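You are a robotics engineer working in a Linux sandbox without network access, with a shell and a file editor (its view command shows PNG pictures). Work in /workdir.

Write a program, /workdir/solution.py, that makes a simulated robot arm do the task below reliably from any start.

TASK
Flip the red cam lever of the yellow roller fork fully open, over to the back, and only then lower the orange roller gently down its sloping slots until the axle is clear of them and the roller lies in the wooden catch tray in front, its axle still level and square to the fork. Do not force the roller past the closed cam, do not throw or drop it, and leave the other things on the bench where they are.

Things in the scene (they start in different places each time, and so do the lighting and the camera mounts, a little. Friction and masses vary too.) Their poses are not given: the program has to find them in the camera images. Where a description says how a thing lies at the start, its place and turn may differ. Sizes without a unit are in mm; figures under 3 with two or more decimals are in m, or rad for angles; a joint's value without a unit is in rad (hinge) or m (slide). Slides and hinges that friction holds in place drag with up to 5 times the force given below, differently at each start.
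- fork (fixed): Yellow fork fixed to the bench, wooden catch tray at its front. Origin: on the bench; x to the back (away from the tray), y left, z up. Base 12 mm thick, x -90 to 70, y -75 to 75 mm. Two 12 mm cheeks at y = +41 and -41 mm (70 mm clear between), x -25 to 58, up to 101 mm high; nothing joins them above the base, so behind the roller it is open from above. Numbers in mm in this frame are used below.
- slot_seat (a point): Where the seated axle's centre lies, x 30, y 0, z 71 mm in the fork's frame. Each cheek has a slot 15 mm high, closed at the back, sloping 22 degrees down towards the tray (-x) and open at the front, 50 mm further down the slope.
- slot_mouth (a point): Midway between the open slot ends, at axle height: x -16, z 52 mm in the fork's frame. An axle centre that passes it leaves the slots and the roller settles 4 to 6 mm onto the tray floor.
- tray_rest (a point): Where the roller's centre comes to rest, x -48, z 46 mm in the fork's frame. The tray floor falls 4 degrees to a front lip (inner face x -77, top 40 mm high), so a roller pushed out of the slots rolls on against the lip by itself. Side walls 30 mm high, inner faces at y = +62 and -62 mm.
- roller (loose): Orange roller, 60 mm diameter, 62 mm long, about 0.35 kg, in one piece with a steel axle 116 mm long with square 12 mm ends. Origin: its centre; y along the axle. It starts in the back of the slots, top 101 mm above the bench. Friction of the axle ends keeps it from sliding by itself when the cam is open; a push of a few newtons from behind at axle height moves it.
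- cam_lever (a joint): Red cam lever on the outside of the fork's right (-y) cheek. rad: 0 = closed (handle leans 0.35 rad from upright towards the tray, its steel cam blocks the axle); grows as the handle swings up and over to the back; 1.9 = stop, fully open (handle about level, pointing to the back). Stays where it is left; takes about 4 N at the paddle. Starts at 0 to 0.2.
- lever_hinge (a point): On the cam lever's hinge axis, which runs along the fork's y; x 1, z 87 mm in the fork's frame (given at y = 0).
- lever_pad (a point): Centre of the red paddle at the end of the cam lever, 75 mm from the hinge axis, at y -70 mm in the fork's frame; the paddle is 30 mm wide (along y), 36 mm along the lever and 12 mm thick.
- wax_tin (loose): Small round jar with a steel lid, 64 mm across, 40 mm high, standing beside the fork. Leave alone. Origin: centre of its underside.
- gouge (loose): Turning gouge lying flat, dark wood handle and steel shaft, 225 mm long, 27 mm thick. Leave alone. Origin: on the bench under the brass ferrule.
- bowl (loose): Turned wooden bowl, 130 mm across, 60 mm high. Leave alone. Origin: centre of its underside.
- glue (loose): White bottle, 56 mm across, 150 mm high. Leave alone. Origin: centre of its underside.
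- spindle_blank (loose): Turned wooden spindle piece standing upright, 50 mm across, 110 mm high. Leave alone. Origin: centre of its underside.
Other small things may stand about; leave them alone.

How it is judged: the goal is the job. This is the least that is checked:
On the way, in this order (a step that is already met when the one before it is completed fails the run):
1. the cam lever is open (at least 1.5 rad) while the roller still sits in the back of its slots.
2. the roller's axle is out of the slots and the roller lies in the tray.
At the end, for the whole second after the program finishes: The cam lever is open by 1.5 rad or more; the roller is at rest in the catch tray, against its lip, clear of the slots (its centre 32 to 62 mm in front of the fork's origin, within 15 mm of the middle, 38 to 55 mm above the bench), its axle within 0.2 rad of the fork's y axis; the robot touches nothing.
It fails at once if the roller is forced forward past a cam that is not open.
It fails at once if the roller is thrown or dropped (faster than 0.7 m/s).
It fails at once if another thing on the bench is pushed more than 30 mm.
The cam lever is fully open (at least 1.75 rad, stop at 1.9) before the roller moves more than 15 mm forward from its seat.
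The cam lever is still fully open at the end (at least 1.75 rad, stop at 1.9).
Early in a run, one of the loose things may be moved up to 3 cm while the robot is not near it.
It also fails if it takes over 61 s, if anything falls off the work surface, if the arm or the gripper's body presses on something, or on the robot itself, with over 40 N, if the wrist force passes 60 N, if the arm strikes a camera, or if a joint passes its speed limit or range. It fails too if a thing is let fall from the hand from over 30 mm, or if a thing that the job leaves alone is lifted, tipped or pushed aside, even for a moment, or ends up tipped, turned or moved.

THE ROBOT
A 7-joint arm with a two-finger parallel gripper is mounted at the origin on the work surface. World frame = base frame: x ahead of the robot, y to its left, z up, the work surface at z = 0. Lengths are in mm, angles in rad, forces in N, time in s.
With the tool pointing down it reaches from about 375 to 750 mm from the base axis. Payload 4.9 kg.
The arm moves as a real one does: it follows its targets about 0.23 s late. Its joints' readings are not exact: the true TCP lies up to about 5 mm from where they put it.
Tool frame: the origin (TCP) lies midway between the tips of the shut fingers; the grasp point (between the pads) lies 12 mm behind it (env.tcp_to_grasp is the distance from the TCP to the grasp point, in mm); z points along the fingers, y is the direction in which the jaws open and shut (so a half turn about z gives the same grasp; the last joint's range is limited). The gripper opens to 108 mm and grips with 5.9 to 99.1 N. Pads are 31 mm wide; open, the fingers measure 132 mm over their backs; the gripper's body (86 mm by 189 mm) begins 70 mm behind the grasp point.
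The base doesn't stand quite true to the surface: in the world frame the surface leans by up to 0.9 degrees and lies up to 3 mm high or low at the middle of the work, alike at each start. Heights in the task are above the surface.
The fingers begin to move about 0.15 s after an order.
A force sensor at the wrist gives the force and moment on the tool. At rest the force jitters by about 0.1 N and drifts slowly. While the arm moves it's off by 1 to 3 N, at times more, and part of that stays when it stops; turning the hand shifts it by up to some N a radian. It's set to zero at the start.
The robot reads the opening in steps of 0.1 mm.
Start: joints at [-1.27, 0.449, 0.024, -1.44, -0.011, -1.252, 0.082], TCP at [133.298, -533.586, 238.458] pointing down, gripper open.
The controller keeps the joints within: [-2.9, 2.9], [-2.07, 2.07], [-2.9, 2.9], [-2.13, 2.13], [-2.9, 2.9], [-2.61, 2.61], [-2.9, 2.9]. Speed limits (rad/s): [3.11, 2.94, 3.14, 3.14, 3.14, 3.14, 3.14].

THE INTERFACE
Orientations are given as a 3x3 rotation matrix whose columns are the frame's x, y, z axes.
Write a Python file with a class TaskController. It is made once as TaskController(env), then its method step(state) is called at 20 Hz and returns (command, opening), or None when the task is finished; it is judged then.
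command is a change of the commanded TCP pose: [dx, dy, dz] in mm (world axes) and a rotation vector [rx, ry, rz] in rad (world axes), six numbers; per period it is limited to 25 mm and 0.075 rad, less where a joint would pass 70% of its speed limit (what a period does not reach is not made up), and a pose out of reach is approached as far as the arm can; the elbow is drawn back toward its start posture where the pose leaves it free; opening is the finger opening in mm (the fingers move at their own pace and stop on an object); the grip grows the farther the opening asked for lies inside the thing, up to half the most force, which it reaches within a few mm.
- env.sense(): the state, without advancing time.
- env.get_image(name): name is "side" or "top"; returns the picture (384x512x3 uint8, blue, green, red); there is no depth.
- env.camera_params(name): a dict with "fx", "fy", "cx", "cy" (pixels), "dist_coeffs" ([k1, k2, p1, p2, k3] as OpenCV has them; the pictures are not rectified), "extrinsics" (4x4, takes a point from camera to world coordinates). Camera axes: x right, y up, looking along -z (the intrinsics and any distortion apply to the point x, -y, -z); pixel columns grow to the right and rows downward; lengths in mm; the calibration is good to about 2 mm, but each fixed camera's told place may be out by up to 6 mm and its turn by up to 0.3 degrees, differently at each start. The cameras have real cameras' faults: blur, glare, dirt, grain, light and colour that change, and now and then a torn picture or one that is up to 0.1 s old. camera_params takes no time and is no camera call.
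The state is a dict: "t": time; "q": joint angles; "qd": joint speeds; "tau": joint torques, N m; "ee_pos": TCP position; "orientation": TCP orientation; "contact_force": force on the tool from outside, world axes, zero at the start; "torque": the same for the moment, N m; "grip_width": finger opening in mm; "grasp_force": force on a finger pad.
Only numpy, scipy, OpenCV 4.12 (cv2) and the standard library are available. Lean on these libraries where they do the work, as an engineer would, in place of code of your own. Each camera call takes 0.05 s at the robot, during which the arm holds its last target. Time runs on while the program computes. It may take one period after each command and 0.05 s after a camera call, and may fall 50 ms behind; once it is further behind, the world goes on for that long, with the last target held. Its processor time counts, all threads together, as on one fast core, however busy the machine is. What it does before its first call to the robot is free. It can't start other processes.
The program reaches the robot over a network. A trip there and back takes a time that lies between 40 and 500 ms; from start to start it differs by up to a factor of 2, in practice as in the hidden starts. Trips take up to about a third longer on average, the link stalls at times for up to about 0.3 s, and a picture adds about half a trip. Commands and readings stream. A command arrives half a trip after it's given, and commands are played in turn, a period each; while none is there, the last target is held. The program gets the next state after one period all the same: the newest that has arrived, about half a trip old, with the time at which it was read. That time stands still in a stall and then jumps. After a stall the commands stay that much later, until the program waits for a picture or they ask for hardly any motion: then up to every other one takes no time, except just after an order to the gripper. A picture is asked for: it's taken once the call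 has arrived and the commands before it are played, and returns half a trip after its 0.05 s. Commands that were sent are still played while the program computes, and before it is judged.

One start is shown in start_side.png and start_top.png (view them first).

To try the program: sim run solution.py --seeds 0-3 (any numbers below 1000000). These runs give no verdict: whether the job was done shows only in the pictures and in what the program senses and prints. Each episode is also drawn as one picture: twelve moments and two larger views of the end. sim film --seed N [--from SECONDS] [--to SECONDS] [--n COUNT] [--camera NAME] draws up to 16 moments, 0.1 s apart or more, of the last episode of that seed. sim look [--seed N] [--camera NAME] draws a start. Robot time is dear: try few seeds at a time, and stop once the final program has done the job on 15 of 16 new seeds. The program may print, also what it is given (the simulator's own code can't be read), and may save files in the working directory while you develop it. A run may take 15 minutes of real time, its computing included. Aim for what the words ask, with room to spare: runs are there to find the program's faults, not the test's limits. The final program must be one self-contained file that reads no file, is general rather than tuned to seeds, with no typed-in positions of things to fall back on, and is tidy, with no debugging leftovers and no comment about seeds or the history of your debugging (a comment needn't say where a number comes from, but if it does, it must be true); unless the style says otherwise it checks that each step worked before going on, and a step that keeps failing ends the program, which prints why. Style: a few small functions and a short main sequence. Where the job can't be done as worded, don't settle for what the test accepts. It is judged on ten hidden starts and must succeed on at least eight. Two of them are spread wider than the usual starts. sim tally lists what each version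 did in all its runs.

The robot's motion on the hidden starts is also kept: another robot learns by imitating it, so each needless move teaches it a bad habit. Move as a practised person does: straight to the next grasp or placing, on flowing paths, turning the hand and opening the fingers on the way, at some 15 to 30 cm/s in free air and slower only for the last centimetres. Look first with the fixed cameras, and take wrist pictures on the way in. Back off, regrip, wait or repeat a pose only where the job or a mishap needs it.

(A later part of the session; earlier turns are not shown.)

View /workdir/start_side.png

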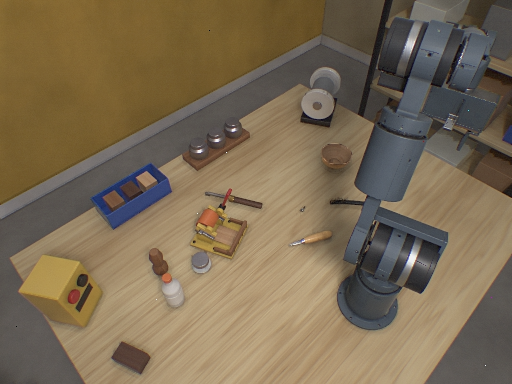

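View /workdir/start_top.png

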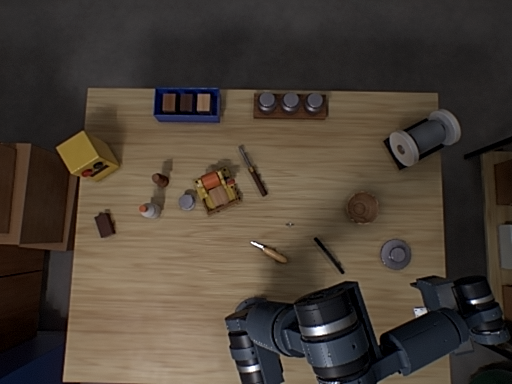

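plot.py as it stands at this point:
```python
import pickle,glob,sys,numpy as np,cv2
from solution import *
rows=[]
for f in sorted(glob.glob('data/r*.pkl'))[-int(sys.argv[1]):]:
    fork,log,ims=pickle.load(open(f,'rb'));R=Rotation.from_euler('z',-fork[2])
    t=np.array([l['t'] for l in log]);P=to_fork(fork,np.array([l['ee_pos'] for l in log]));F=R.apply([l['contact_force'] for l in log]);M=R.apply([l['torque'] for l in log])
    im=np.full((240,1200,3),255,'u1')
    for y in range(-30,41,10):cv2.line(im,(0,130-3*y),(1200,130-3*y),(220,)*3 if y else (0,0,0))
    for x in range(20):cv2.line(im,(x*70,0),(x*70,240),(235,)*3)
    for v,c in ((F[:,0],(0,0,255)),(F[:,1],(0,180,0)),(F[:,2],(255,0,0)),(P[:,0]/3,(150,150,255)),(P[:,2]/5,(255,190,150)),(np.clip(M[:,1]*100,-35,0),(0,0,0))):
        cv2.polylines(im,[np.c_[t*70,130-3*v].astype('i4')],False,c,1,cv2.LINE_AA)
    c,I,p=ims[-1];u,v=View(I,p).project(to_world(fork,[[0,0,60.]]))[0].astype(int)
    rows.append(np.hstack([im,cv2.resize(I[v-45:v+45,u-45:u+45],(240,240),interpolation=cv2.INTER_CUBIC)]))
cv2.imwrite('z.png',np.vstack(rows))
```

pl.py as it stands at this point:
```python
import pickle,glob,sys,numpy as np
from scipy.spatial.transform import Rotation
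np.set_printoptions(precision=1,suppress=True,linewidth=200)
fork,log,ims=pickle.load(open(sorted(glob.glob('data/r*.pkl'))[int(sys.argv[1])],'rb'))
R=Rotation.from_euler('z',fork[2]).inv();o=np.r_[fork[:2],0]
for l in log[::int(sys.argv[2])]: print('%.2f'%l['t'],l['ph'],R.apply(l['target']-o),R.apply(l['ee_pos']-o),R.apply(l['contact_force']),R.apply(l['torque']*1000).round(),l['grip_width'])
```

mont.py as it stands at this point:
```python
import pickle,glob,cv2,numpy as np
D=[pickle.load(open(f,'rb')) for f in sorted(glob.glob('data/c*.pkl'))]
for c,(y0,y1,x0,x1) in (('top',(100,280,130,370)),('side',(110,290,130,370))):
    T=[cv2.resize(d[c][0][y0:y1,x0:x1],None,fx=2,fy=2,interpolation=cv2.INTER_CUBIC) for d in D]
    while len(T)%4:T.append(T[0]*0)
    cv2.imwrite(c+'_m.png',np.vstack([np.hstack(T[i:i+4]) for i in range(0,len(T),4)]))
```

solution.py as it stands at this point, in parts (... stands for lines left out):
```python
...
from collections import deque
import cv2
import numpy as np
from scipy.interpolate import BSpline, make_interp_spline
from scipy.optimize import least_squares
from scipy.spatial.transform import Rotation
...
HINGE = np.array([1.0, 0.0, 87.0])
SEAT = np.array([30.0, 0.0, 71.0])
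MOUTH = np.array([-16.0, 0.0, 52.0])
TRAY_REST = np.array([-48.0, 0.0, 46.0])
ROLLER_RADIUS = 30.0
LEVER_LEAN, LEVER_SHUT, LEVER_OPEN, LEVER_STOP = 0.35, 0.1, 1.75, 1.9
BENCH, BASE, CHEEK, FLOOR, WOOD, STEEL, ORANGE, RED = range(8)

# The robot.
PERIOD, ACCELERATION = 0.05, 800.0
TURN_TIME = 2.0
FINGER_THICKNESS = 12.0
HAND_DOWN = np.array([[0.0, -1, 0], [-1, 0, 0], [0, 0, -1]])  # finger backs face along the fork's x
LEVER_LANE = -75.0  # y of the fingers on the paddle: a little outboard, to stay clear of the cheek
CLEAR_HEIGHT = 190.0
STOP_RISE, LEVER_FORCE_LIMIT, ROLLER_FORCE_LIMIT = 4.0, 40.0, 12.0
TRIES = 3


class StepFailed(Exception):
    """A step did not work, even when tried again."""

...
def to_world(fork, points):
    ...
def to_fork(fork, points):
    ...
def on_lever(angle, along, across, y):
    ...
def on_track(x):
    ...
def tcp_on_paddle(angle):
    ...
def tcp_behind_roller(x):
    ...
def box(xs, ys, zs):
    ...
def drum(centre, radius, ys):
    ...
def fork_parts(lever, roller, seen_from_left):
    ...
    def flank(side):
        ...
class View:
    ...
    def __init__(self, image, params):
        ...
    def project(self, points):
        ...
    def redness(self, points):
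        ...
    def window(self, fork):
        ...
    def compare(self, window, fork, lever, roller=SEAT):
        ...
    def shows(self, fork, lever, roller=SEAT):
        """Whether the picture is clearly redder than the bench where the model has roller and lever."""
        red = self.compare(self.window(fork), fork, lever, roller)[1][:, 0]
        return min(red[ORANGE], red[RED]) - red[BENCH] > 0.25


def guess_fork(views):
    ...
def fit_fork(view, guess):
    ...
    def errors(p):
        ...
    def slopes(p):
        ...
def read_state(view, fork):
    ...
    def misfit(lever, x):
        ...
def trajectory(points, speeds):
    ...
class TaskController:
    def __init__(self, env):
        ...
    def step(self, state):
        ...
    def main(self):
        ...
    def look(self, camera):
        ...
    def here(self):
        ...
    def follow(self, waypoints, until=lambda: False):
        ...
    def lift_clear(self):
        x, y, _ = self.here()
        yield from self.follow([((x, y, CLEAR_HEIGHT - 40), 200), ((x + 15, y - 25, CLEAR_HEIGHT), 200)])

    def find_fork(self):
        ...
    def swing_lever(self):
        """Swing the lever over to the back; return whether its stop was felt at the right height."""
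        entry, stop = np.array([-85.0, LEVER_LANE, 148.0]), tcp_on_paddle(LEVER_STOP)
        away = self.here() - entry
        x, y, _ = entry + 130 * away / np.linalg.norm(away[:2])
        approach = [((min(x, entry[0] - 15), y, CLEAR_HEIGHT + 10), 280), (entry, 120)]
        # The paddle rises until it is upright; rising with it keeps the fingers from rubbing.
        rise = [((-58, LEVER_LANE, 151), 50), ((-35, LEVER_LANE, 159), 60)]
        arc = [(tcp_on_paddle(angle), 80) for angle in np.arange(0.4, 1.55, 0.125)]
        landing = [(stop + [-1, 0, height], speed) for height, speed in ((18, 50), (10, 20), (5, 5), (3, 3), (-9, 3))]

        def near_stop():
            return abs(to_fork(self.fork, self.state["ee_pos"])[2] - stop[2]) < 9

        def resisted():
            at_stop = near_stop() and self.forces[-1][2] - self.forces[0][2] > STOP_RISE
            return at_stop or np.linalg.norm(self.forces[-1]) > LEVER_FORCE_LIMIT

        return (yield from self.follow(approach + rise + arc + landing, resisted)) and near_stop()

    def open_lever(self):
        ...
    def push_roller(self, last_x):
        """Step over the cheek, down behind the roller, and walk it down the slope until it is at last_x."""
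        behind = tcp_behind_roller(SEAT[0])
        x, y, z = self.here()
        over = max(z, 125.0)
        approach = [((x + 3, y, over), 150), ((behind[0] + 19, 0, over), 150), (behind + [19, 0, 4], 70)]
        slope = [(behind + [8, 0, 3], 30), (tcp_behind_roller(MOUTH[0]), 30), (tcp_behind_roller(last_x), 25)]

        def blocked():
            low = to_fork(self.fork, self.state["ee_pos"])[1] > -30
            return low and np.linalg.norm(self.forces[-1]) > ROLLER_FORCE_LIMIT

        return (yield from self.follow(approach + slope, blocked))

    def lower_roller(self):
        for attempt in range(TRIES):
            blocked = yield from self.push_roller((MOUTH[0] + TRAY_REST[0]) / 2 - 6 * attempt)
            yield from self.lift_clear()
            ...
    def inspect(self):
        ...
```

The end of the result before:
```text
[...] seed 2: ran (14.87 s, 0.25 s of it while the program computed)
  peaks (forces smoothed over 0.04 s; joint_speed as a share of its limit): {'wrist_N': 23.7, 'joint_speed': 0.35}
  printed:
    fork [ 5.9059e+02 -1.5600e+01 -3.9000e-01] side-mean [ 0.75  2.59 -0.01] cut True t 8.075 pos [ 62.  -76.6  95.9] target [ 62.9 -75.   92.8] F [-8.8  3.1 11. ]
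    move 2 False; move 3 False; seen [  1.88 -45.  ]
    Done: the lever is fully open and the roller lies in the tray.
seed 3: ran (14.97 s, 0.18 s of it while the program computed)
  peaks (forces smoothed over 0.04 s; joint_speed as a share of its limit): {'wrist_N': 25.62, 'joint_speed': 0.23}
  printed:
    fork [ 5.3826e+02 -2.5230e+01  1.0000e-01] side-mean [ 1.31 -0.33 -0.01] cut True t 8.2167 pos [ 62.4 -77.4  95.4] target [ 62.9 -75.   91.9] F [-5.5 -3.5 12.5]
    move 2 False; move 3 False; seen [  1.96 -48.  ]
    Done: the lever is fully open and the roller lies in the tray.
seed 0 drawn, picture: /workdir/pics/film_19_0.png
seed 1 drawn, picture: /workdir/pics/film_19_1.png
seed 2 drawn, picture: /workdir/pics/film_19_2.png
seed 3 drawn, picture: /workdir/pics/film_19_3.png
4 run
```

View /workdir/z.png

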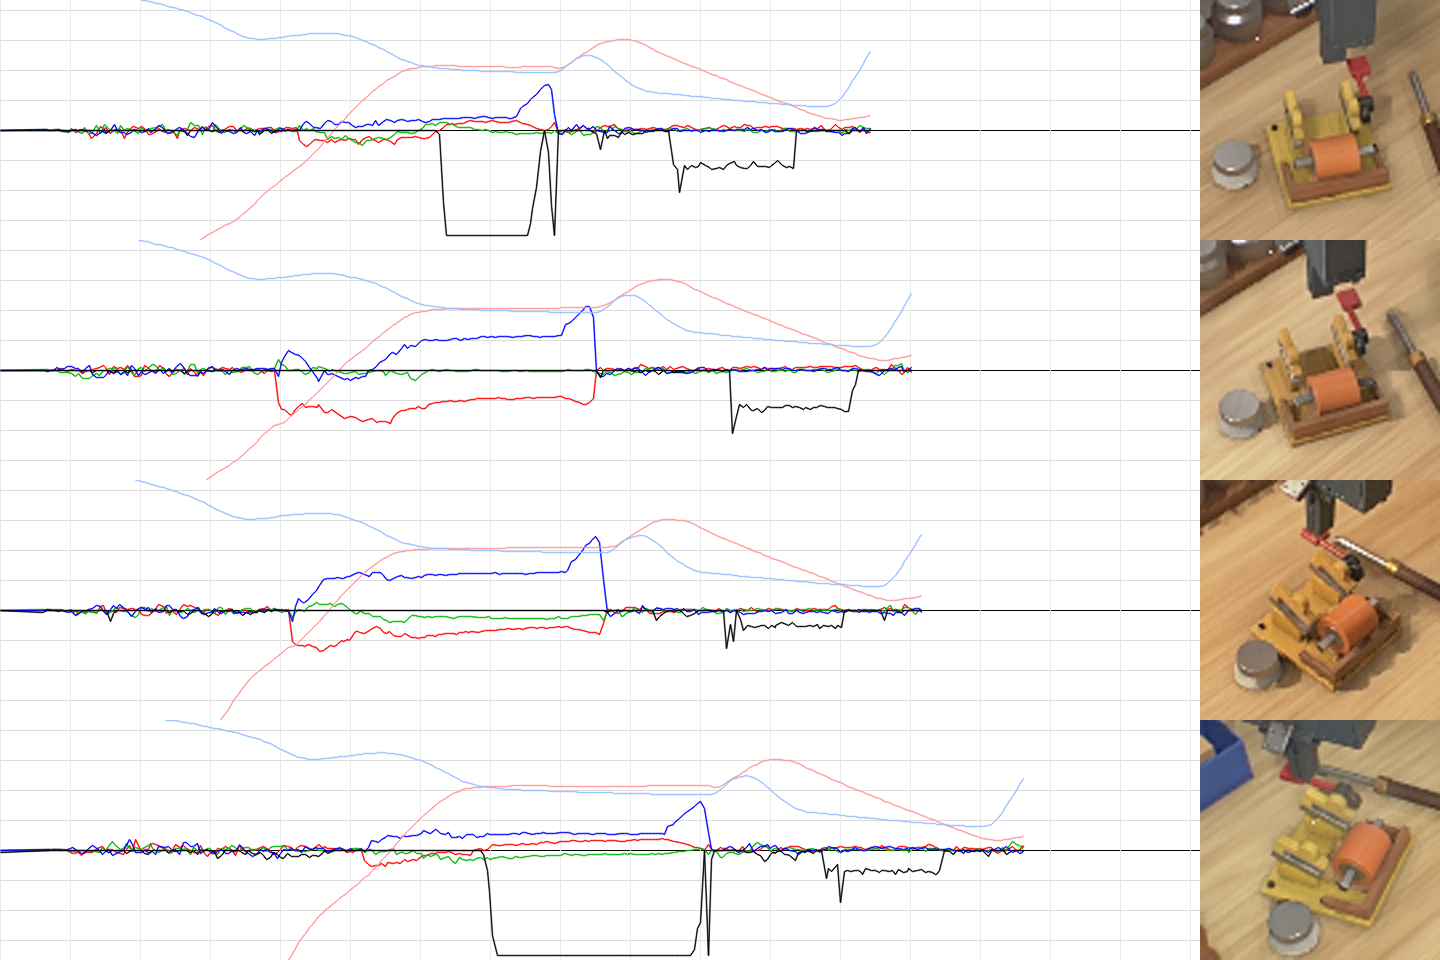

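```bash
cd /workdir; python3 - <<'E'
s=open('solution.py').read()
def rep(a,b):
    global s
    assert s.count(a)==1,a
    s=s.replace(a,b)
rep('CLEAR_HEIGHT = 190.0\n','CLEAR = np.array([25.0, -75.0, 215.0])  # above the fork, out of the side camera\'s line of sight\n')
rep('''        x, y, _ = self.here()
        yield from self.follow([((x, y, CLEAR_HEIGHT - 40), 200), ((x + 15, y - 25, CLEAR_HEIGHT), 200)])''','''        x, y, z = self.here()
        yield from self.follow([((x, y, max(z + 10, 170)), 220), (CLEAR, 220)])''')
rep('y, CLEAR_HEIGHT + 10), 280)','y, 200), 280)')
rep('((18, 50), (10, 20), (5, 5), (3, 3), (-9, 3))]','LANDING]')
rep('STOP_RISE, LEVER','LANDING = ((18, 55), (10, 25), (5, 6), (3, 4), (-9, 4))  # (height over the lever\'s stop, speed in mm/s)\nSTOP_RISE, LEVER')
rep('return abs(to_fork(self.fork, self.state["ee_pos"])[2] - stop[2]) < 9','return to_fork(self.fork, self.state["ee_pos"])[2] < stop[2] + 7')
rep('''            low = to_fork(self.fork, self.state["ee_pos"])[1] > -30
            return low and''','''            off_lever = to_fork(self.fork, self.state["ee_pos"])[1] > LEVER_LANE + 15
            return off_lever and''')
rep('''        return (yield from self.follow(approach + slope, blocked))''','''        return (yield from self.follow(approach + slope, blocked))''')
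rep('''walk it down the slope until it is at last_x."""''','''walk it down the slope to last_x.

        Returns True if the push was given up because something resisted it.
        """''')
rep('red[BENCH] > 0.25','red[BENCH] > 0.2')
open('solution.py','w').write(s)
E
cat > marg.py <<'E'
import pickle,glob
from solution import *
for f in sorted(glob.glob('data/c*.pkl')):
  d=pickle.load(open(f,'rb'));o=[]
  for k in (0,1):
    views=[View(d[c][k],d[c+'_p']) for c in ('top','side')]
    xs, ys = np.arange(250.0, 850, 6), np.arange(-500.0, 500, 6)
    grid = np.stack(np.meshgrid(xs, ys, SEAT[2] + 6, indexing="ij"), -1)[:, :, 0]
    reds = [np.maximum(red, np.median(red)) for red in (view.redness(grid) for view in views)]
    m = np.minimum(*[cv2.GaussianBlur(red, (0, 0), 3) - cv2.GaussianBlur(red, (0, 0), 9) for red in reds])
    p=grid.reshape(-1,3)[m.argmax()];a=m.max();m[np.linalg.norm(grid-p,axis=2)<50]=0
    poses = [np.append((p - to_world((0, 0, yaw), SEAT))[:2], yaw) for yaw in np.arange(-np.pi, np.pi, 0.06)]
    paddle = on_lever(LEVER_SHUT, *box((66, 84), (-12, -6, 0, 6, 12), (-80, -70, -60)).T)
    paddles = np.array([to_world(pose, paddle) for pose in poses])
    sp=np.minimum(*[s-np.median(s) for s in [view.redness(paddles).mean(axis=1) for view in views]]);i=sp.argmax();b=sp.max();sp[i-8:i+9]=0
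    o.append('roller %.2f vs %.2f at %s paddle %.2f vs %.2f'%(a,m.max(),grid.reshape(-1,3)[m.argmax()][:2],b,sp.max()))
  print(o)
E
python3 marg.py
cat solution.py wrap.py > t2.py; sim run t2.py --seeds 6,8,9,11; python3 plot.py 4
```

View /workdir/z.png

```text
['roller 0.36 vs 0.17 at [844. 376.] paddle 0.29 vs 0.14', 'roller 0.36 vs 0.17 at [568. 400.] paddle 0.29 vs 0.14']
['roller 0.41 vs 0.24 at [844. 376.] paddle 0.29 vs 0.12', 'roller 0.42 vs 0.24 at [844. 376.] paddle 0.29 vs 0.12']
['roller 0.43 vs 0.16 at [466. 388.] paddle 0.46 vs 0.08', 'roller 0.44 vs 0.16 at [466. 388.] paddle 0.55 vs 0.07']
['roller 0.35 vs 0.21 at [424. 424.] paddle 0.53 vs 0.19', 'roller 0.35 vs 0.20 at [418. 424.] paddle 0.49 vs 0.21']
['roller 0.38 vs 0.16 at [442. 418.] paddle 0.36 vs 0.13', 'roller 0.38 vs 0.16 at [442. 418.] paddle 0.35 vs 0.13']
['roller 0.38 vs 0.20 at [550. 448.] paddle 0.59 vs 0.33', 'roller 0.38 vs 0.20 at [550. 448.] paddle 0.59 vs 0.40']
['roller 0.33 vs 0.14 at [508. 448.] paddle 0.55 vs 0.13', 'roller 0.32 vs 0.13 at [520. 454.] paddle 0.67 vs 0.16']
['roller 0.34 vs 0.19 at [484. 448.] paddle 0.47 vs 0.10', 'roller 0.34 vs 0.19 at [484. 448.] paddle 0.36 vs 0.10']
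['roller 0.33 vs 0.17 at [508. 394.] paddle 0.31 vs 0.10', 'roller 0.33 vs 0.16 at [514. 394.] paddle 0.31 vs 0.11']
['roller 0.39 vs 0.14 at [844. 376.] paddle 0.30 vs 0.19', 'roller 0.39 vs 0.15 at [844. 382.] paddle 0.30 vs 0.17']
['roller 0.42 vs 0.12 at [412. 424.] paddle 0.39 vs 0.07', 'roller 0.43 vs 0.12 at [412. 424.] paddle 0.39 vs 0.08']
['roller 0.28 vs 0.16 at [844. 370.] paddle 0.28 vs 0.07', 'roller 0.39 vs 0.16 at [844. 376.] paddle 0.38 vs 0.18']
['roller 0.39 vs 0.20 at [412. 454.] paddle 0.61 vs 0.23', 'roller 0.39 vs 0.20 at [844. 382.] paddle 0.62 vs 0.22']
['roller 0.35 vs 0.06 at [844. 376.] paddle 0.52 vs 0.05', 'roller 0.35 vs 0.06 at [568. -56.] paddle 0.56 vs 0.04']
seed 6: ran (14.78 s, 0.17 s of it while the program computed)
  peaks (forces smoothed over 0.04 s; joint_speed as a share of its limit): {'wrist_N': 35.88, 'joint_speed': 0.29}
  printed:
    fork [ 5.2116e+02 -3.2220e+01 -1.2000e-01] side-mean [ 0.33  0.64 -0.02] cut True t 7.675 pos [ 61.3 -76.5  95.7] target [ 62.9 -75.   91.8] F [-9.6  0.6 12.6]
    move 2 False; move 3 False; seen [  1.88 -48.  ]
    Done: the lever is fully open and the roller lies in the tray.
seed 8: ran (15.71 s, 0.21 s of it while the program computed)
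  peaks (forces smoothed over 0.04 s; joint_speed as a share of its limit): {'wrist_N': 34.67, 'joint_speed': 0.21}
  printed:
    fork [4.6476e+02 7.4900e+01 2.9000e-01] side-mean [-2.49 -3.53  0.01] cut True t 8.6167 pos [ 65.9 -76.5  93.9] target [ 62.9 -75.   89.2] F [ 4.8 -0.6 13.2]
    move 2 False; move 3 False; seen [  1.88 -48.  ]
    Done: the lever is fully open and the roller lies in the tray.
seed 9: ran (14.33 s, 0.14 s of it while the program computed)
  peaks (forces smoothed over 0.04 s; joint_speed as a share of its limit): {'wrist_N': 24.12, 'joint_speed': 0.21}
  printed:
    fork [ 6.3649e+02 -1.2343e+02  3.0000e-01] side-mean [-4.96  5.79  0.01] cut True t 7.4917 pos [ 60.7 -77.7  96.6] target [ 62.9 -75.   92. ] F [-8.7 -4.1 11.7]
    move 2 False; move 3 False; seen [  1.84 -48.  ]
    Done: the lever is fully open and the roller lies in the tray.
seed 11: ran (14.29 s, 0.16 s of it while the program computed)
  peaks (forces smoothed over 0.04 s; joint_speed as a share of its limit): {'wrist_N': 33.15, 'joint_speed': 0.38}
  printed:
    fork [468.91 -72.08  -0.47] side-mean [ 4.12 -0.23 -0.  ] cut True t 7.2083 pos [ 62.7 -75.8  96.4] target [ 62.9 -75.   92.8] F [-5.1  2.4  7.7]
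    move 2 False; move 3 False; seen [  1.88 -45.  ]
    Done: the lever is fully open and the roller lies in the tray.
seed 6 drawn, picture: /workdir/pics/film_23_6.png
seed 8 drawn, picture: /workdir/pics/film_23_8.png
seed 9 drawn, picture: /workdir/pics/film_23_9.png
seed 11 drawn, picture: /workdir/pics/film_23_11.png
4 run
```

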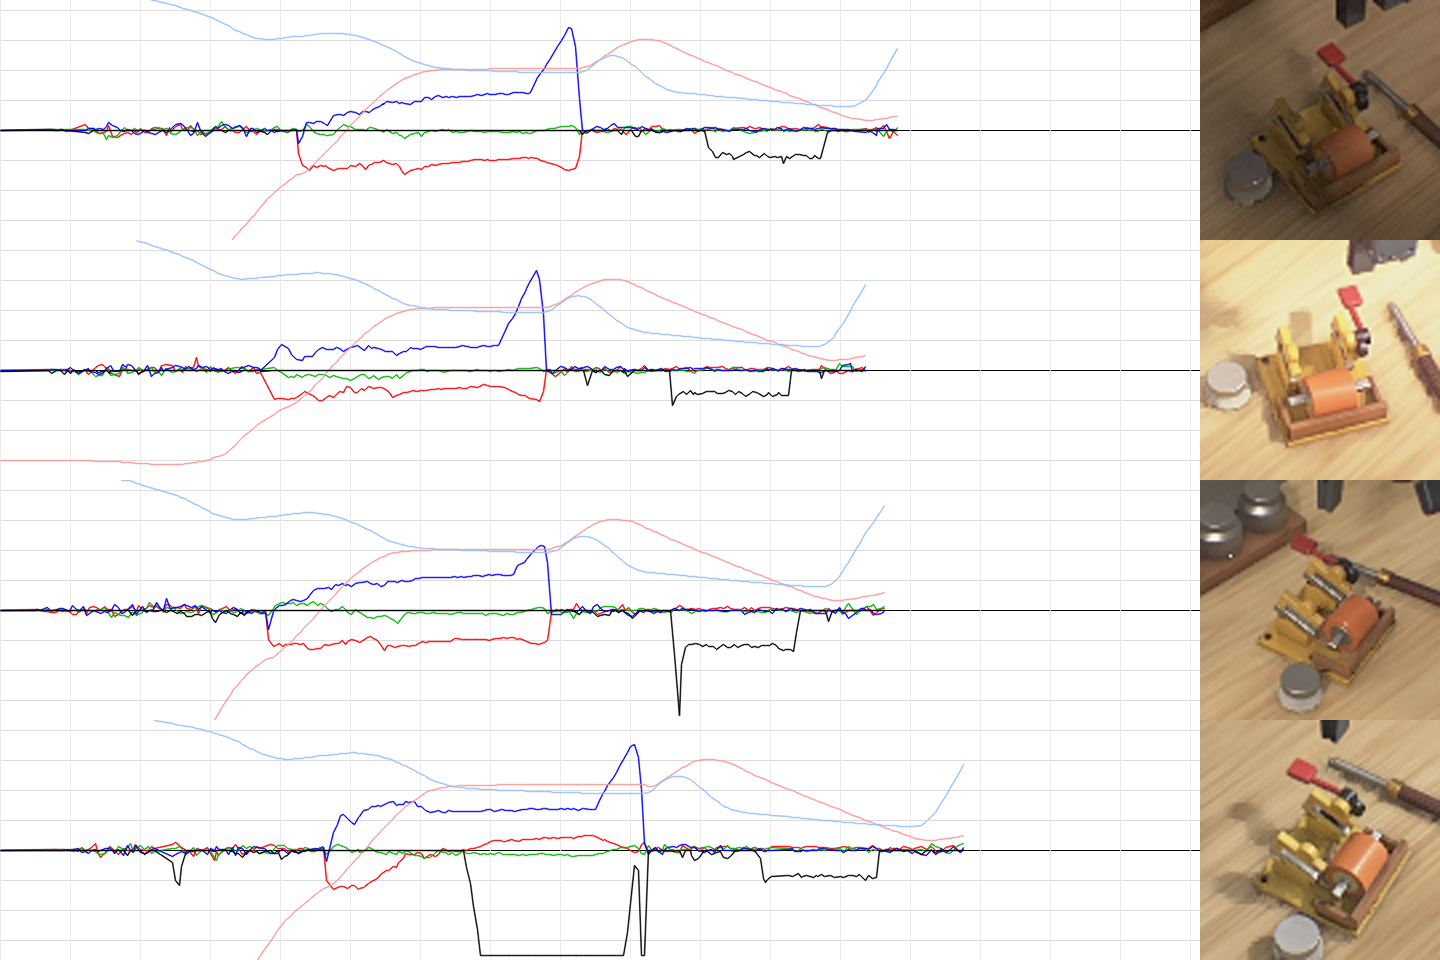

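```bash
cd /workdir; sed -i 's/(5, 6), (3, 4), (-9, 4))/(5, 6), (3, 3), (-9, 3))/' solution.py
cat > inj.py <<'E'

_W=TaskController
class TaskController(_W):
    n=0;m=0
    def swing_lever(s):
        global LEVER_LANE
        s.n+=1; LEVER_LANE=-125.0 if s.n==1 else -75.0
        r=yield from super().swing_lever(); print('swing',r); return r
    def push_roller(s,x):
        global MOUTH
        s.m+=1
        if s.m==1:
            return (yield from s.follow([((66,-75,125),150),((91,0,125),150),((91,0,64),70),((80,0,63),30),(tcp_behind_roller(5),30)]))
        return (yield from super().push_roller(x))
E
cat solution.py wrap.py inj.py > t3.py; sim run t3.py --seeds 12; python3 plot.py 1; sed -n '/^# -* motion/,$p' solution.py
```

```text
seed 12: ran (30.28 s, 0.27 s of it while the program computed)
  peaks (forces smoothed over 0.04 s; joint_speed as a share of its limit): {'wrist_N': 24.73, 'joint_speed': 0.36}
  printed:
    fork [ 5.2073e+02  1.5014e+02 -3.2000e-01] side-mean [ 0.48 -0.23 -0.  ] cut False t 10.4833 pos [  63.2 -125.1   87.5] target [  62.9 -125.    85.6] F [-0.2  0.4  0.2]
    swing False
    move 2 False; move 3 True; swing True
    move 4 False; move 5 False; seen [1.88 6.  ]
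    move 6 False; move 7 False; seen [  1.88 -45.  ]
    Done: the lever is fully open and the roller lies in the tray.
seed 12 drawn, picture: /workdir/pics/film_24_12.png
1 run
# ---------------------------------------------------------------- motion

def trajectory(points, speeds):
    """One position per period along a path that rounds the given corners at the given speeds."""
    count = len(points)
    degree = min(2, count - 1)
    knots = np.pad(np.linspace(0, 1, count - degree + 1), degree, "edge")
    curve = BSpline(knots, np.column_stack([points, speeds]), degree)(np.linspace(0, 1, 60 * count))
    steps = np.linalg.norm(np.diff(curve[:, :3], axis=0), axis=1)
    run = np.append(0, np.cumsum(steps))
    speed = np.minimum(curve[:, 3], 5 + np.sqrt(2 * ACCELERATION * np.minimum(run, run[-1] - run)))
    times = np.append(0, np.cumsum(2 * steps / (speed[1:] + speed[:-1])))
    return make_interp_spline(times, curve[:, :3], 1)(np.linspace(0, times[-1], int(times[-1] / PERIOD) + 2)[1:])


class TaskController:
    def __init__(self, env):
        self.env = env
        self.forces = deque(maxlen=8)
        self.state = self.target = self.orientation = self.fork = self.fork_in_side_view = None
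        self.commands = self.main()

    def step(self, state):
        self.state = state
        self.forces.append(np.asarray(state["contact_force"]))
        try:
            return next(self.commands, None)
        except StepFailed as reason:
            print("Stopped:", reason)
            return None

    def main(self):
        self.target, self.orientation = np.array(self.state["ee_pos"]), np.array(self.state["orientation"])
        self.find_fork()
        yield from self.open_lever()
        yield from self.lower_roller()
        print("Done: the lever is fully open and the roller lies in the tray.")

    def look(self, camera):
        return View(self.env.get_image(camera), self.env.camera_params(camera))

    def here(self):
        """The commanded TCP position in the fork's frame."""
        return to_fork(self.fork, self.target)

    def follow(self, waypoints, until=lambda: False):
        """Move through fork-frame (point, speed) pairs, fingers shut and squared to the fork on the way.

        Returns True if `until` cut the move short.
        """
        points, speeds = zip(*waypoints)
        path = trajectory([self.target, *to_world(self.fork, points)], [speeds[0], *speeds])
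        start = self.orientation
        turn = (Rotation.from_euler("z", self.fork[2]) * Rotation.from_matrix(HAND_DOWN @ start.T)).as_rotvec()
        shares = (1 - np.cos(np.pi * np.minimum(np.arange(len(path) + 1) * PERIOD / TURN_TIME, 1))) / 2
        for position, share in zip(path, np.diff(shares)):
            if until():
                return True
            command = np.concatenate([position - self.target, turn * share])
            self.target = position
            self.orientation = Rotation.from_rotvec(turn * share).as_matrix() @ self.orientation
            yield command, 0.0
        return False

    def lift_clear(self):
        x, y, z = self.here()
        yield from self.follow([((x, y, max(z + 10, 170)), 220), (CLEAR, 220)])

    def find_fork(self):
        """Fit the fork in each camera; the mean of the two evens out their mounting errors."""
        for _ in range(TRIES):
            top, side = self.look("top"), self.look("side")
            by_side, side_lever = fit_fork(side, guess_fork([top, side]))
            by_top, top_lever = fit_fork(top, by_side)
            agree = np.all(np.abs(by_top - by_side) < [25, 25, 0.12])
            if agree and side.shows(by_side, side_lever) and top.shows(by_top, top_lever):
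                self.fork, self.fork_in_side_view = (by_top + by_side) / 2, by_side
                return
        raise StepFailed("the two cameras do not agree on where the fork is.")

    def swing_lever(self):
        """Swing the lever over to the back; return whether its stop was felt at the right height."""
        entry, stop = np.array([-85.0, LEVER_LANE, 148.0]), tcp_on_paddle(LEVER_STOP)
        away = self.here() - entry
        x, y, _ = entry + 130 * away / np.linalg.norm(away[:2])
        approach = [((min(x, entry[0] - 15), y, 200), 280), (entry, 120)]
        # The paddle rises until it is upright; rising with it keeps the fingers from rubbing.
        rise = [((-58, LEVER_LANE, 151), 50), ((-35, LEVER_LANE, 159), 60)]
        arc = [(tcp_on_paddle(angle), 80) for angle in np.arange(0.4, 1.55, 0.125)]
        landing = [(stop + [-1, 0, height], speed) for height, speed in LANDING]

        def near_stop():
            return to_fork(self.fork, self.state["ee_pos"])[2] < stop[2] + 7

        def resisted():
            at_stop = near_stop() and self.forces[-1][2] - self.forces[0][2] > STOP_RISE
            return at_stop or np.linalg.norm(self.forces[-1]) > LEVER_FORCE_LIMIT

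        return (yield from self.follow(approach + rise + arc + landing, resisted)) and near_stop()

    def open_lever(self):
        for _ in range(TRIES):
            if (yield from self.swing_lever()):
                return
            yield from self.lift_clear()
        raise StepFailed("the lever did not reach its stop, so the roller was left in its seat.")

    def push_roller(self, last_x):
        """Step over the cheek, down behind the roller, and walk it down the slope to last_x.

        Returns True if the push was given up because something resisted it.
        """
        behind = tcp_behind_roller(SEAT[0])
        x, y, z = self.here()
        over = max(z, 125.0)
        approach = [((x + 3, y, over), 150), ((behind[0] + 19, 0, over), 150), (behind + [19, 0, 4], 70)]
        slope = [(behind + [8, 0, 3], 30), (tcp_behind_roller(MOUTH[0]), 30), (tcp_behind_roller(last_x), 25)]

        def blocked():
            off_lever = to_fork(self.fork, self.state["ee_pos"])[1] > LEVER_LANE + 15
            return off_lever and np.linalg.norm(self.forces[-1]) > ROLLER_FORCE_LIMIT

        return (yield from self.follow(approach + slope, blocked))

    def lower_roller(self):
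        for attempt in range(TRIES):
            blocked = yield from self.push_roller((MOUTH[0] + TRAY_REST[0]) / 2 - 6 * attempt)
            yield from self.lift_clear()
            lever, x = self.inspect()
            if lever < LEVER_OPEN:
                raise StepFailed(f"the lever is open by only {lever:.2f} rad.")
            if abs(x - TRAY_REST[0]) < 10:
                return
            if blocked:
                raise StepFailed("the roller is blocked, and was not forced.")
        raise StepFailed("the roller did not come to lie against the tray's lip.")

    def inspect(self):
        for _ in range(TRIES):
            seen = read_state(self.look("side"), self.fork_in_side_view)
            if seen:
                return seen
        raise StepFailed("the side camera cannot see the lever and the roller to confirm the result.")
```

```bash
cd /workdir; sim run solution.py --seeds 1000-1007
```

```text
seed 1000: ran (22.04 s, 0.34 s of it while the program computed)
  peaks (forces smoothed over 0.04 s; joint_speed as a share of its limit): {'wrist_N': 15.8, 'joint_speed': 0.34}
  printed:
    Done: the lever is fully open and the roller lies in the tray.
seed 1001: ran (13.23 s, 0.2 s of it while the program computed)
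  peaks (forces smoothed over 0.04 s; joint_speed as a share of its limit): {'wrist_N': 22.9, 'joint_speed': 0.19}
  printed:
    Done: the lever is fully open and the roller lies in the tray.
seed 1002: ran (14.92 s, 0.21 s of it while the program computed)
  peaks (forces smoothed over 0.04 s; joint_speed as a share of its limit): {'wrist_N': 29.78, 'joint_speed': 0.28}
  printed:
    Done: the lever is fully open and the roller lies in the tray.
seed 1003: ran (15.37 s, 0.2 s of it while the program computed)
  peaks (forces smoothed over 0.04 s; joint_speed as a share of its limit): {'wrist_N': 25.31, 'joint_speed': 0.21}
  printed:
    Done: the lever is fully open and the roller lies in the tray.
seed 1004: ran (13.9 s, 0.2 s of it while the program computed)
  peaks (forces smoothed over 0.04 s; joint_speed as a share of its limit): {'wrist_N': 26.87, 'joint_speed': 0.27}
  printed:
    Done: the lever is fully open and the roller lies in the tray.
seed 1005: ran (16.09 s, 0.31 s of it while the program computed)
  peaks (forces smoothed over 0.04 s; joint_speed as a share of its limit): {'wrist_N': 25.39, 'joint_speed': 0.22}
  printed:
    Done: the lever is fully open and the roller lies in the tray.
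seed 1006: ran (14.16 s, 0.24 s of it while the program computed)
  peaks (forces smoothed over 0.04 s; joint_speed as a share of its limit): {'wrist_N': 23.48, 'joint_speed': 0.31}
  printed:
    Done: the lever is fully open and the roller lies in the tray.
seed 1007: ran (16.26 s, 0.23 s of it while the program computed)
  peaks (forces smoothed over 0.04 s; joint_speed as a share of its limit): {'wrist_N': 21.37, 'joint_speed': 0.35}
  printed:
    Done: the lever is fully open and the roller lies in the tray.
seed 1000 drawn, picture: /workdir/pics/film_32_1000.png
seed 1001 drawn, picture: /workdir/pics/film_32_1001.png
seed 1002 drawn, picture: /workdir/pics/film_32_1002.png
seed 1003 drawn, picture: /workdir/pics/film_32_1003.png
seed 1004 drawn, picture: /workdir/pics/film_32_1004.png
seed 1005 drawn, picture: /workdir/pics/film_32_1005.png
seed 1006 drawn, picture: /workdir/pics/film_32_1006.png
seed 1007 drawn, picture: /workdir/pics/film_32_1007.png
8 run
```

```bash
cd /workdir; cat solution.py wrap.py > t2.py; sim run t2.py --seeds 1000; python3 plot.py 1; python3 pl.py -1 3 | sed -n 20,70p
```

View /workdir/pics/film_32_1000.png

```text
seed 1000: ran (22.04 s, 0.34 s of it while the program computed)
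  peaks (forces smoothed over 0.04 s; joint_speed as a share of its limit): {'wrist_N': 15.8, 'joint_speed': 0.34}
  printed:
    fork [ 5.0534e+02  1.2555e+02 -2.5000e-01] side-mean [-4.24 -1.89 -0.04] cut True t 8.3 pos [ 62.9 -75.2  94.1] target [ 62.9 -75.   92.4] F [ 1.7 -0.1  4.2]
    move 2 False; move 3 False; seen [  1.84 -33.  ]
    move 4 False; move 5 False; seen [  1.84 -42.  ]
    Done: the lever is fully open and the roller lies in the tray.
seed 1000 drawn, picture: /workdir/pics/film_33_1000.png
1 run
3.52 1 [-78.6 -79.6 150.7] [ -96.5 -144.6  175.3] [-0.4 -1.6  0.3] [32.  6. 14.] 0.49200000000000005
3.67 1 [-67.  -75.  150.1] [ -91.8 -119.   166.2] [-0.8 -1.1  0.5] [17. 22.  5.] 0.49200000000000005
3.78 1 [-57.4 -75.  151.9] [ -87.6 -102.3  159.9] [-1.2  0.5 -0.9] [18. 17. -4.] 0.49200000000000005
3.96 1 [-49.3 -75.  154.1] [-78.3 -83.3 153.1] [ 0.6  1.5 -0.3] [ 45.  43. -10.] 0.49200000000000005
4.12 1 [-41.4 -75.  156.7] [-67.  -77.5 151.5] [-0.3  0.3  0.4] [ 8.  3. 13.] 0.49200000000000005
4.27 1 [-32.7 -75.  159. ] [-57.4 -76.4 152.6] [-0.5 -0.3  0.5] [8. 1. 1.] 0.49200000000000005
4.42 1 [-22.8 -75.  160.8] [-49.1 -75.8 154.7] [-0.1 -0.2 -0.6] [-3.  9.  7.] 0.49200000000000005
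4.53 1 [-11.5 -75.  162. ] [-42.8 -75.5 156.5] [ 0.2 -0.6  0.4] [-7. 13. -4.] 0.49200000000000005
4.71 1 [  0.4 -75.  161.2] [-33.8 -75.4 158.8] [-5.1 -1.   0.9] [-65. 885. -24.] 0.49200000000000005
4.87 1 [ 12.1 -75.  158.5] [-23.  -75.4 160.7] [-4.1 -3.3 -0.4] [-610.  834.  -58.] 0.49200000000000005
5.02 1 [ 23.2 -75.  153.9] [-11.6 -75.3 161.5] [-3.5 -4.5  1.4] [-711. 1027.  -68.] 0.49200000000000005
5.17 1 [ 33.4 -75.  147.6] [  0.1 -75.4 160.7] [-4.1 -3.2  1.5] [-761.  976.  -58.] 0.49200000000000005
5.32 1 [ 42.4 -75.  139.8] [ 11.7 -75.3 158. ] [-3.8 -3.2  2.2] [-782.  898.  -53.] 0.49200000000000005
5.47 1 [ 50.2 -75.  130.6] [ 22.7 -75.2 153.5] [-3.  -3.3  4.1] [-734.  765.  -69.] 0.49200000000000005
5.62 1 [ 56.7 -75.  120.6] [ 32.9 -75.2 147.3] [-3.3 -4.   2.3] [-783.  667.  -56.] 0.49200000000000005
5.74 1 [ 62.1 -75.  112.5] [ 40.7 -75.2 140.9] [-2.1 -3.8  2.7] [-790.  577.  -55.] 0.49200000000000005
5.92 1 [ 62.9 -75.  106.3] [ 49.9 -75.2 130.4] [-2.9 -3.8  3.4] [-750.  477.  -48.] 0.49200000000000005
6.07 1 [ 62.9 -75.  102.7] [ 56.1 -75.1 121. ] [-3.6 -3.4  2.5] [-512.  788.  -47.] 0.49200000000000005
6.18 1 [ 62.9 -75.  100.6] [ 59.9 -74.9 114.5] [-3.6 -0.4  2.1] [-77. 801. -20.] 0.49200000000000005
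6.35 1 [ 62.9 -75.   99.4] [ 62.5 -75.1 107.9] [-3.7  0.4  3.4] [ 30. 775. -30.] 0.49200000000000005
6.51 1 [ 62.9 -75.   98.6] [ 63.6 -75.2 104.2] [-2.3 -0.8  3.4] [-183.  489.  -25.] 0.49200000000000005
6.66 1 [ 62.9 -75.   98. ] [ 64.  -75.2 101.9] [ 0.5 -1.4  3.9] [-293.  -18.  -28.] 0.49200000000000005
6.82 1 [ 62.9 -75.   97.4] [ 64.2 -75.2 100.4] [ 2.  -1.6  4. ] [-351. -505.    0.] 0.49200000000000005
6.96 1 [ 62.9 -75.   96.8] [ 63.8 -75.   99.3] [ 1.9 -1.3  4.7] [-223. -572.    8.] 0.49200000000000005
7.10 1 [ 62.9 -75.   96.3] [ 63.4 -74.9  98.4] [ 2.4 -0.5  4.2] [-133. -609.   19.] 0.49200000000000005
7.25 1 [ 62.9 -75.   95.7] [ 63.1 -75.   97.6] [ 2.3 -0.   4.3] [ -21. -622.   31.] 0.49200000000000005
7.39 1 [ 62.9 -75.   95.2] [ 62.8 -75.   97. ] [2.6 0.1 4.2] [  53. -630.   20.] 0.49200000000000005
7.57 1 [ 62.9 -75.   94.7] [ 62.6 -75.1  96.2] [2.8 0.2 4.2] [ 131. -608.   30.] 0.49200000000000005
7.71 1 [ 62.9 -75.   94.2] [ 62.6 -75.1  95.8] [2.4 0.5 4.1] [ 141. -545.   26.] 0.49200000000000005
7.87 1 [ 62.9 -75.   93.7] [ 62.7 -75.2  95.3] [2.3 0.7 4.5] [ 151. -494.   18.] 0.49200000000000005
8.01 1 [ 62.9 -75.   93.2] [ 62.8 -75.2  94.8] [2.  0.4 4.1] [ 153. -470.   23.] 0.49200000000000005
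8.16 1 [ 62.9 -75.   92.7] [ 62.8 -75.2  94.3] [1.9 0.7 4. ] [ 144. -469.   22.] 0.49200000000000005
8.30 2 [ 63.  -75.   93.9] [ 62.9 -75.2  94.1] [0.6 0.6 8.4] [ 138. -234.   12.] 0.49200000000000005
8.45 2 [ 65.8 -71.2 109.9] [ 62.9 -75.2  94. ] [-0.5  0.7 12.8] [120.   4.   9.] 0.49200000000000005
8.61 2 [ 72.4 -54.9 122.7] [ 62.9 -75.2  93.9] [-2.1  0.4 15.1] [ 37. 346.   0.] 0.49200000000000005
8.72 2 [ 79.6 -34.  124.9] [ 62.6 -75.2  94.6] [ 0.4 -0.  -1.4] [-12. -15.   1.] 0.49200000000000005
8.92 2 [ 86.4 -13.8 120.3] [ 66.9 -68.7 109.9] [ 0.4 -2.7  0.6] [-45.  11.  -4.] 0.49200000000000005
9.06 2 [ 90.5  -1.6 105.7] [ 71.6 -57.5 119.7] [ 0.5 -1.2 -1. ] [-32.  31.  -1.] 0.49200000000000005
9.21 2 [91. -0. 89.] [ 77.4 -42.3 124.1] [ 0.2 -1.4 -0.9] [-33.  14.   5.] 0.49200000000000005
9.35 2 [90.2 -0.  75.3] [ 83.2 -24.3 121.7] [ 1.1 -1.4  0.4] [29.  1.  5.] 0.49200000000000005
9.52 2 [87.6 -0.  65.1] [ 87.8  -8.2 110. ] [0.2 0.6 0.5] [56. -4.  6.] 0.49200000000000005
9.66 2 [81.3  0.  62.5] [90.  -2.4 96.2] [0.3 0.4 1.2] [ 31. -21.  -6.] 0.49200000000000005
9.78 2 [75.9 -0.  60.8] [90.3 -0.7 84.6] [ 0.6 -0.1 -0. ] [17. -0. 17.] 0.49200000000000005
9.95 2 [71.1 -0.  59.1] [88.7 -0.8 71.6] [0.2 0.8 0.2] [ -2. -18.   3.] 0.49200000000000005
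10.12 2 [66.6  0.  57.4] [83.5 -0.6 64.6] [ 0.3 -0.4  0.5] [1. 1. 4.] 0.49200000000000005
10.27 2 [62.3 -0.  55.7] [78.2 -0.3 61.8] [ 0.1 -0.7  1.1] [ 4.  7. 13.] 0.49200000000000005
10.29 2 [58.1 -0.  54.1] [77.3 -0.2 61.5] [ 0.1 -0.4  0.9] [2. 8. 3.] 0.49200000000000005
10.55 2 [53.9  0.  52.4] [69.4 -0.1 58.7] [ 1.1 -0.3 -0. ] [ 24. -68. -16.] 0.49200000000000005
10.71 2 [49.8  0.  50.7] [65.1 -0.1 57. ] [ 0.4 -0.8  0. ] [ 19. -71. -10.] 0.49200000000000005
10.85 2 [45.7 -0.  49.1] [61.5 -0.2 55.5] [ 0.5  0.1 -0.1] [ 12. -71.  -8.] 0.49200000000000005
11.02 2 [41.5 -0.  47.5] [57.  -0.2 53.7] [-0.1  0.4  0.3] [ 19. -65.   8.] 0.49200000000000005
```

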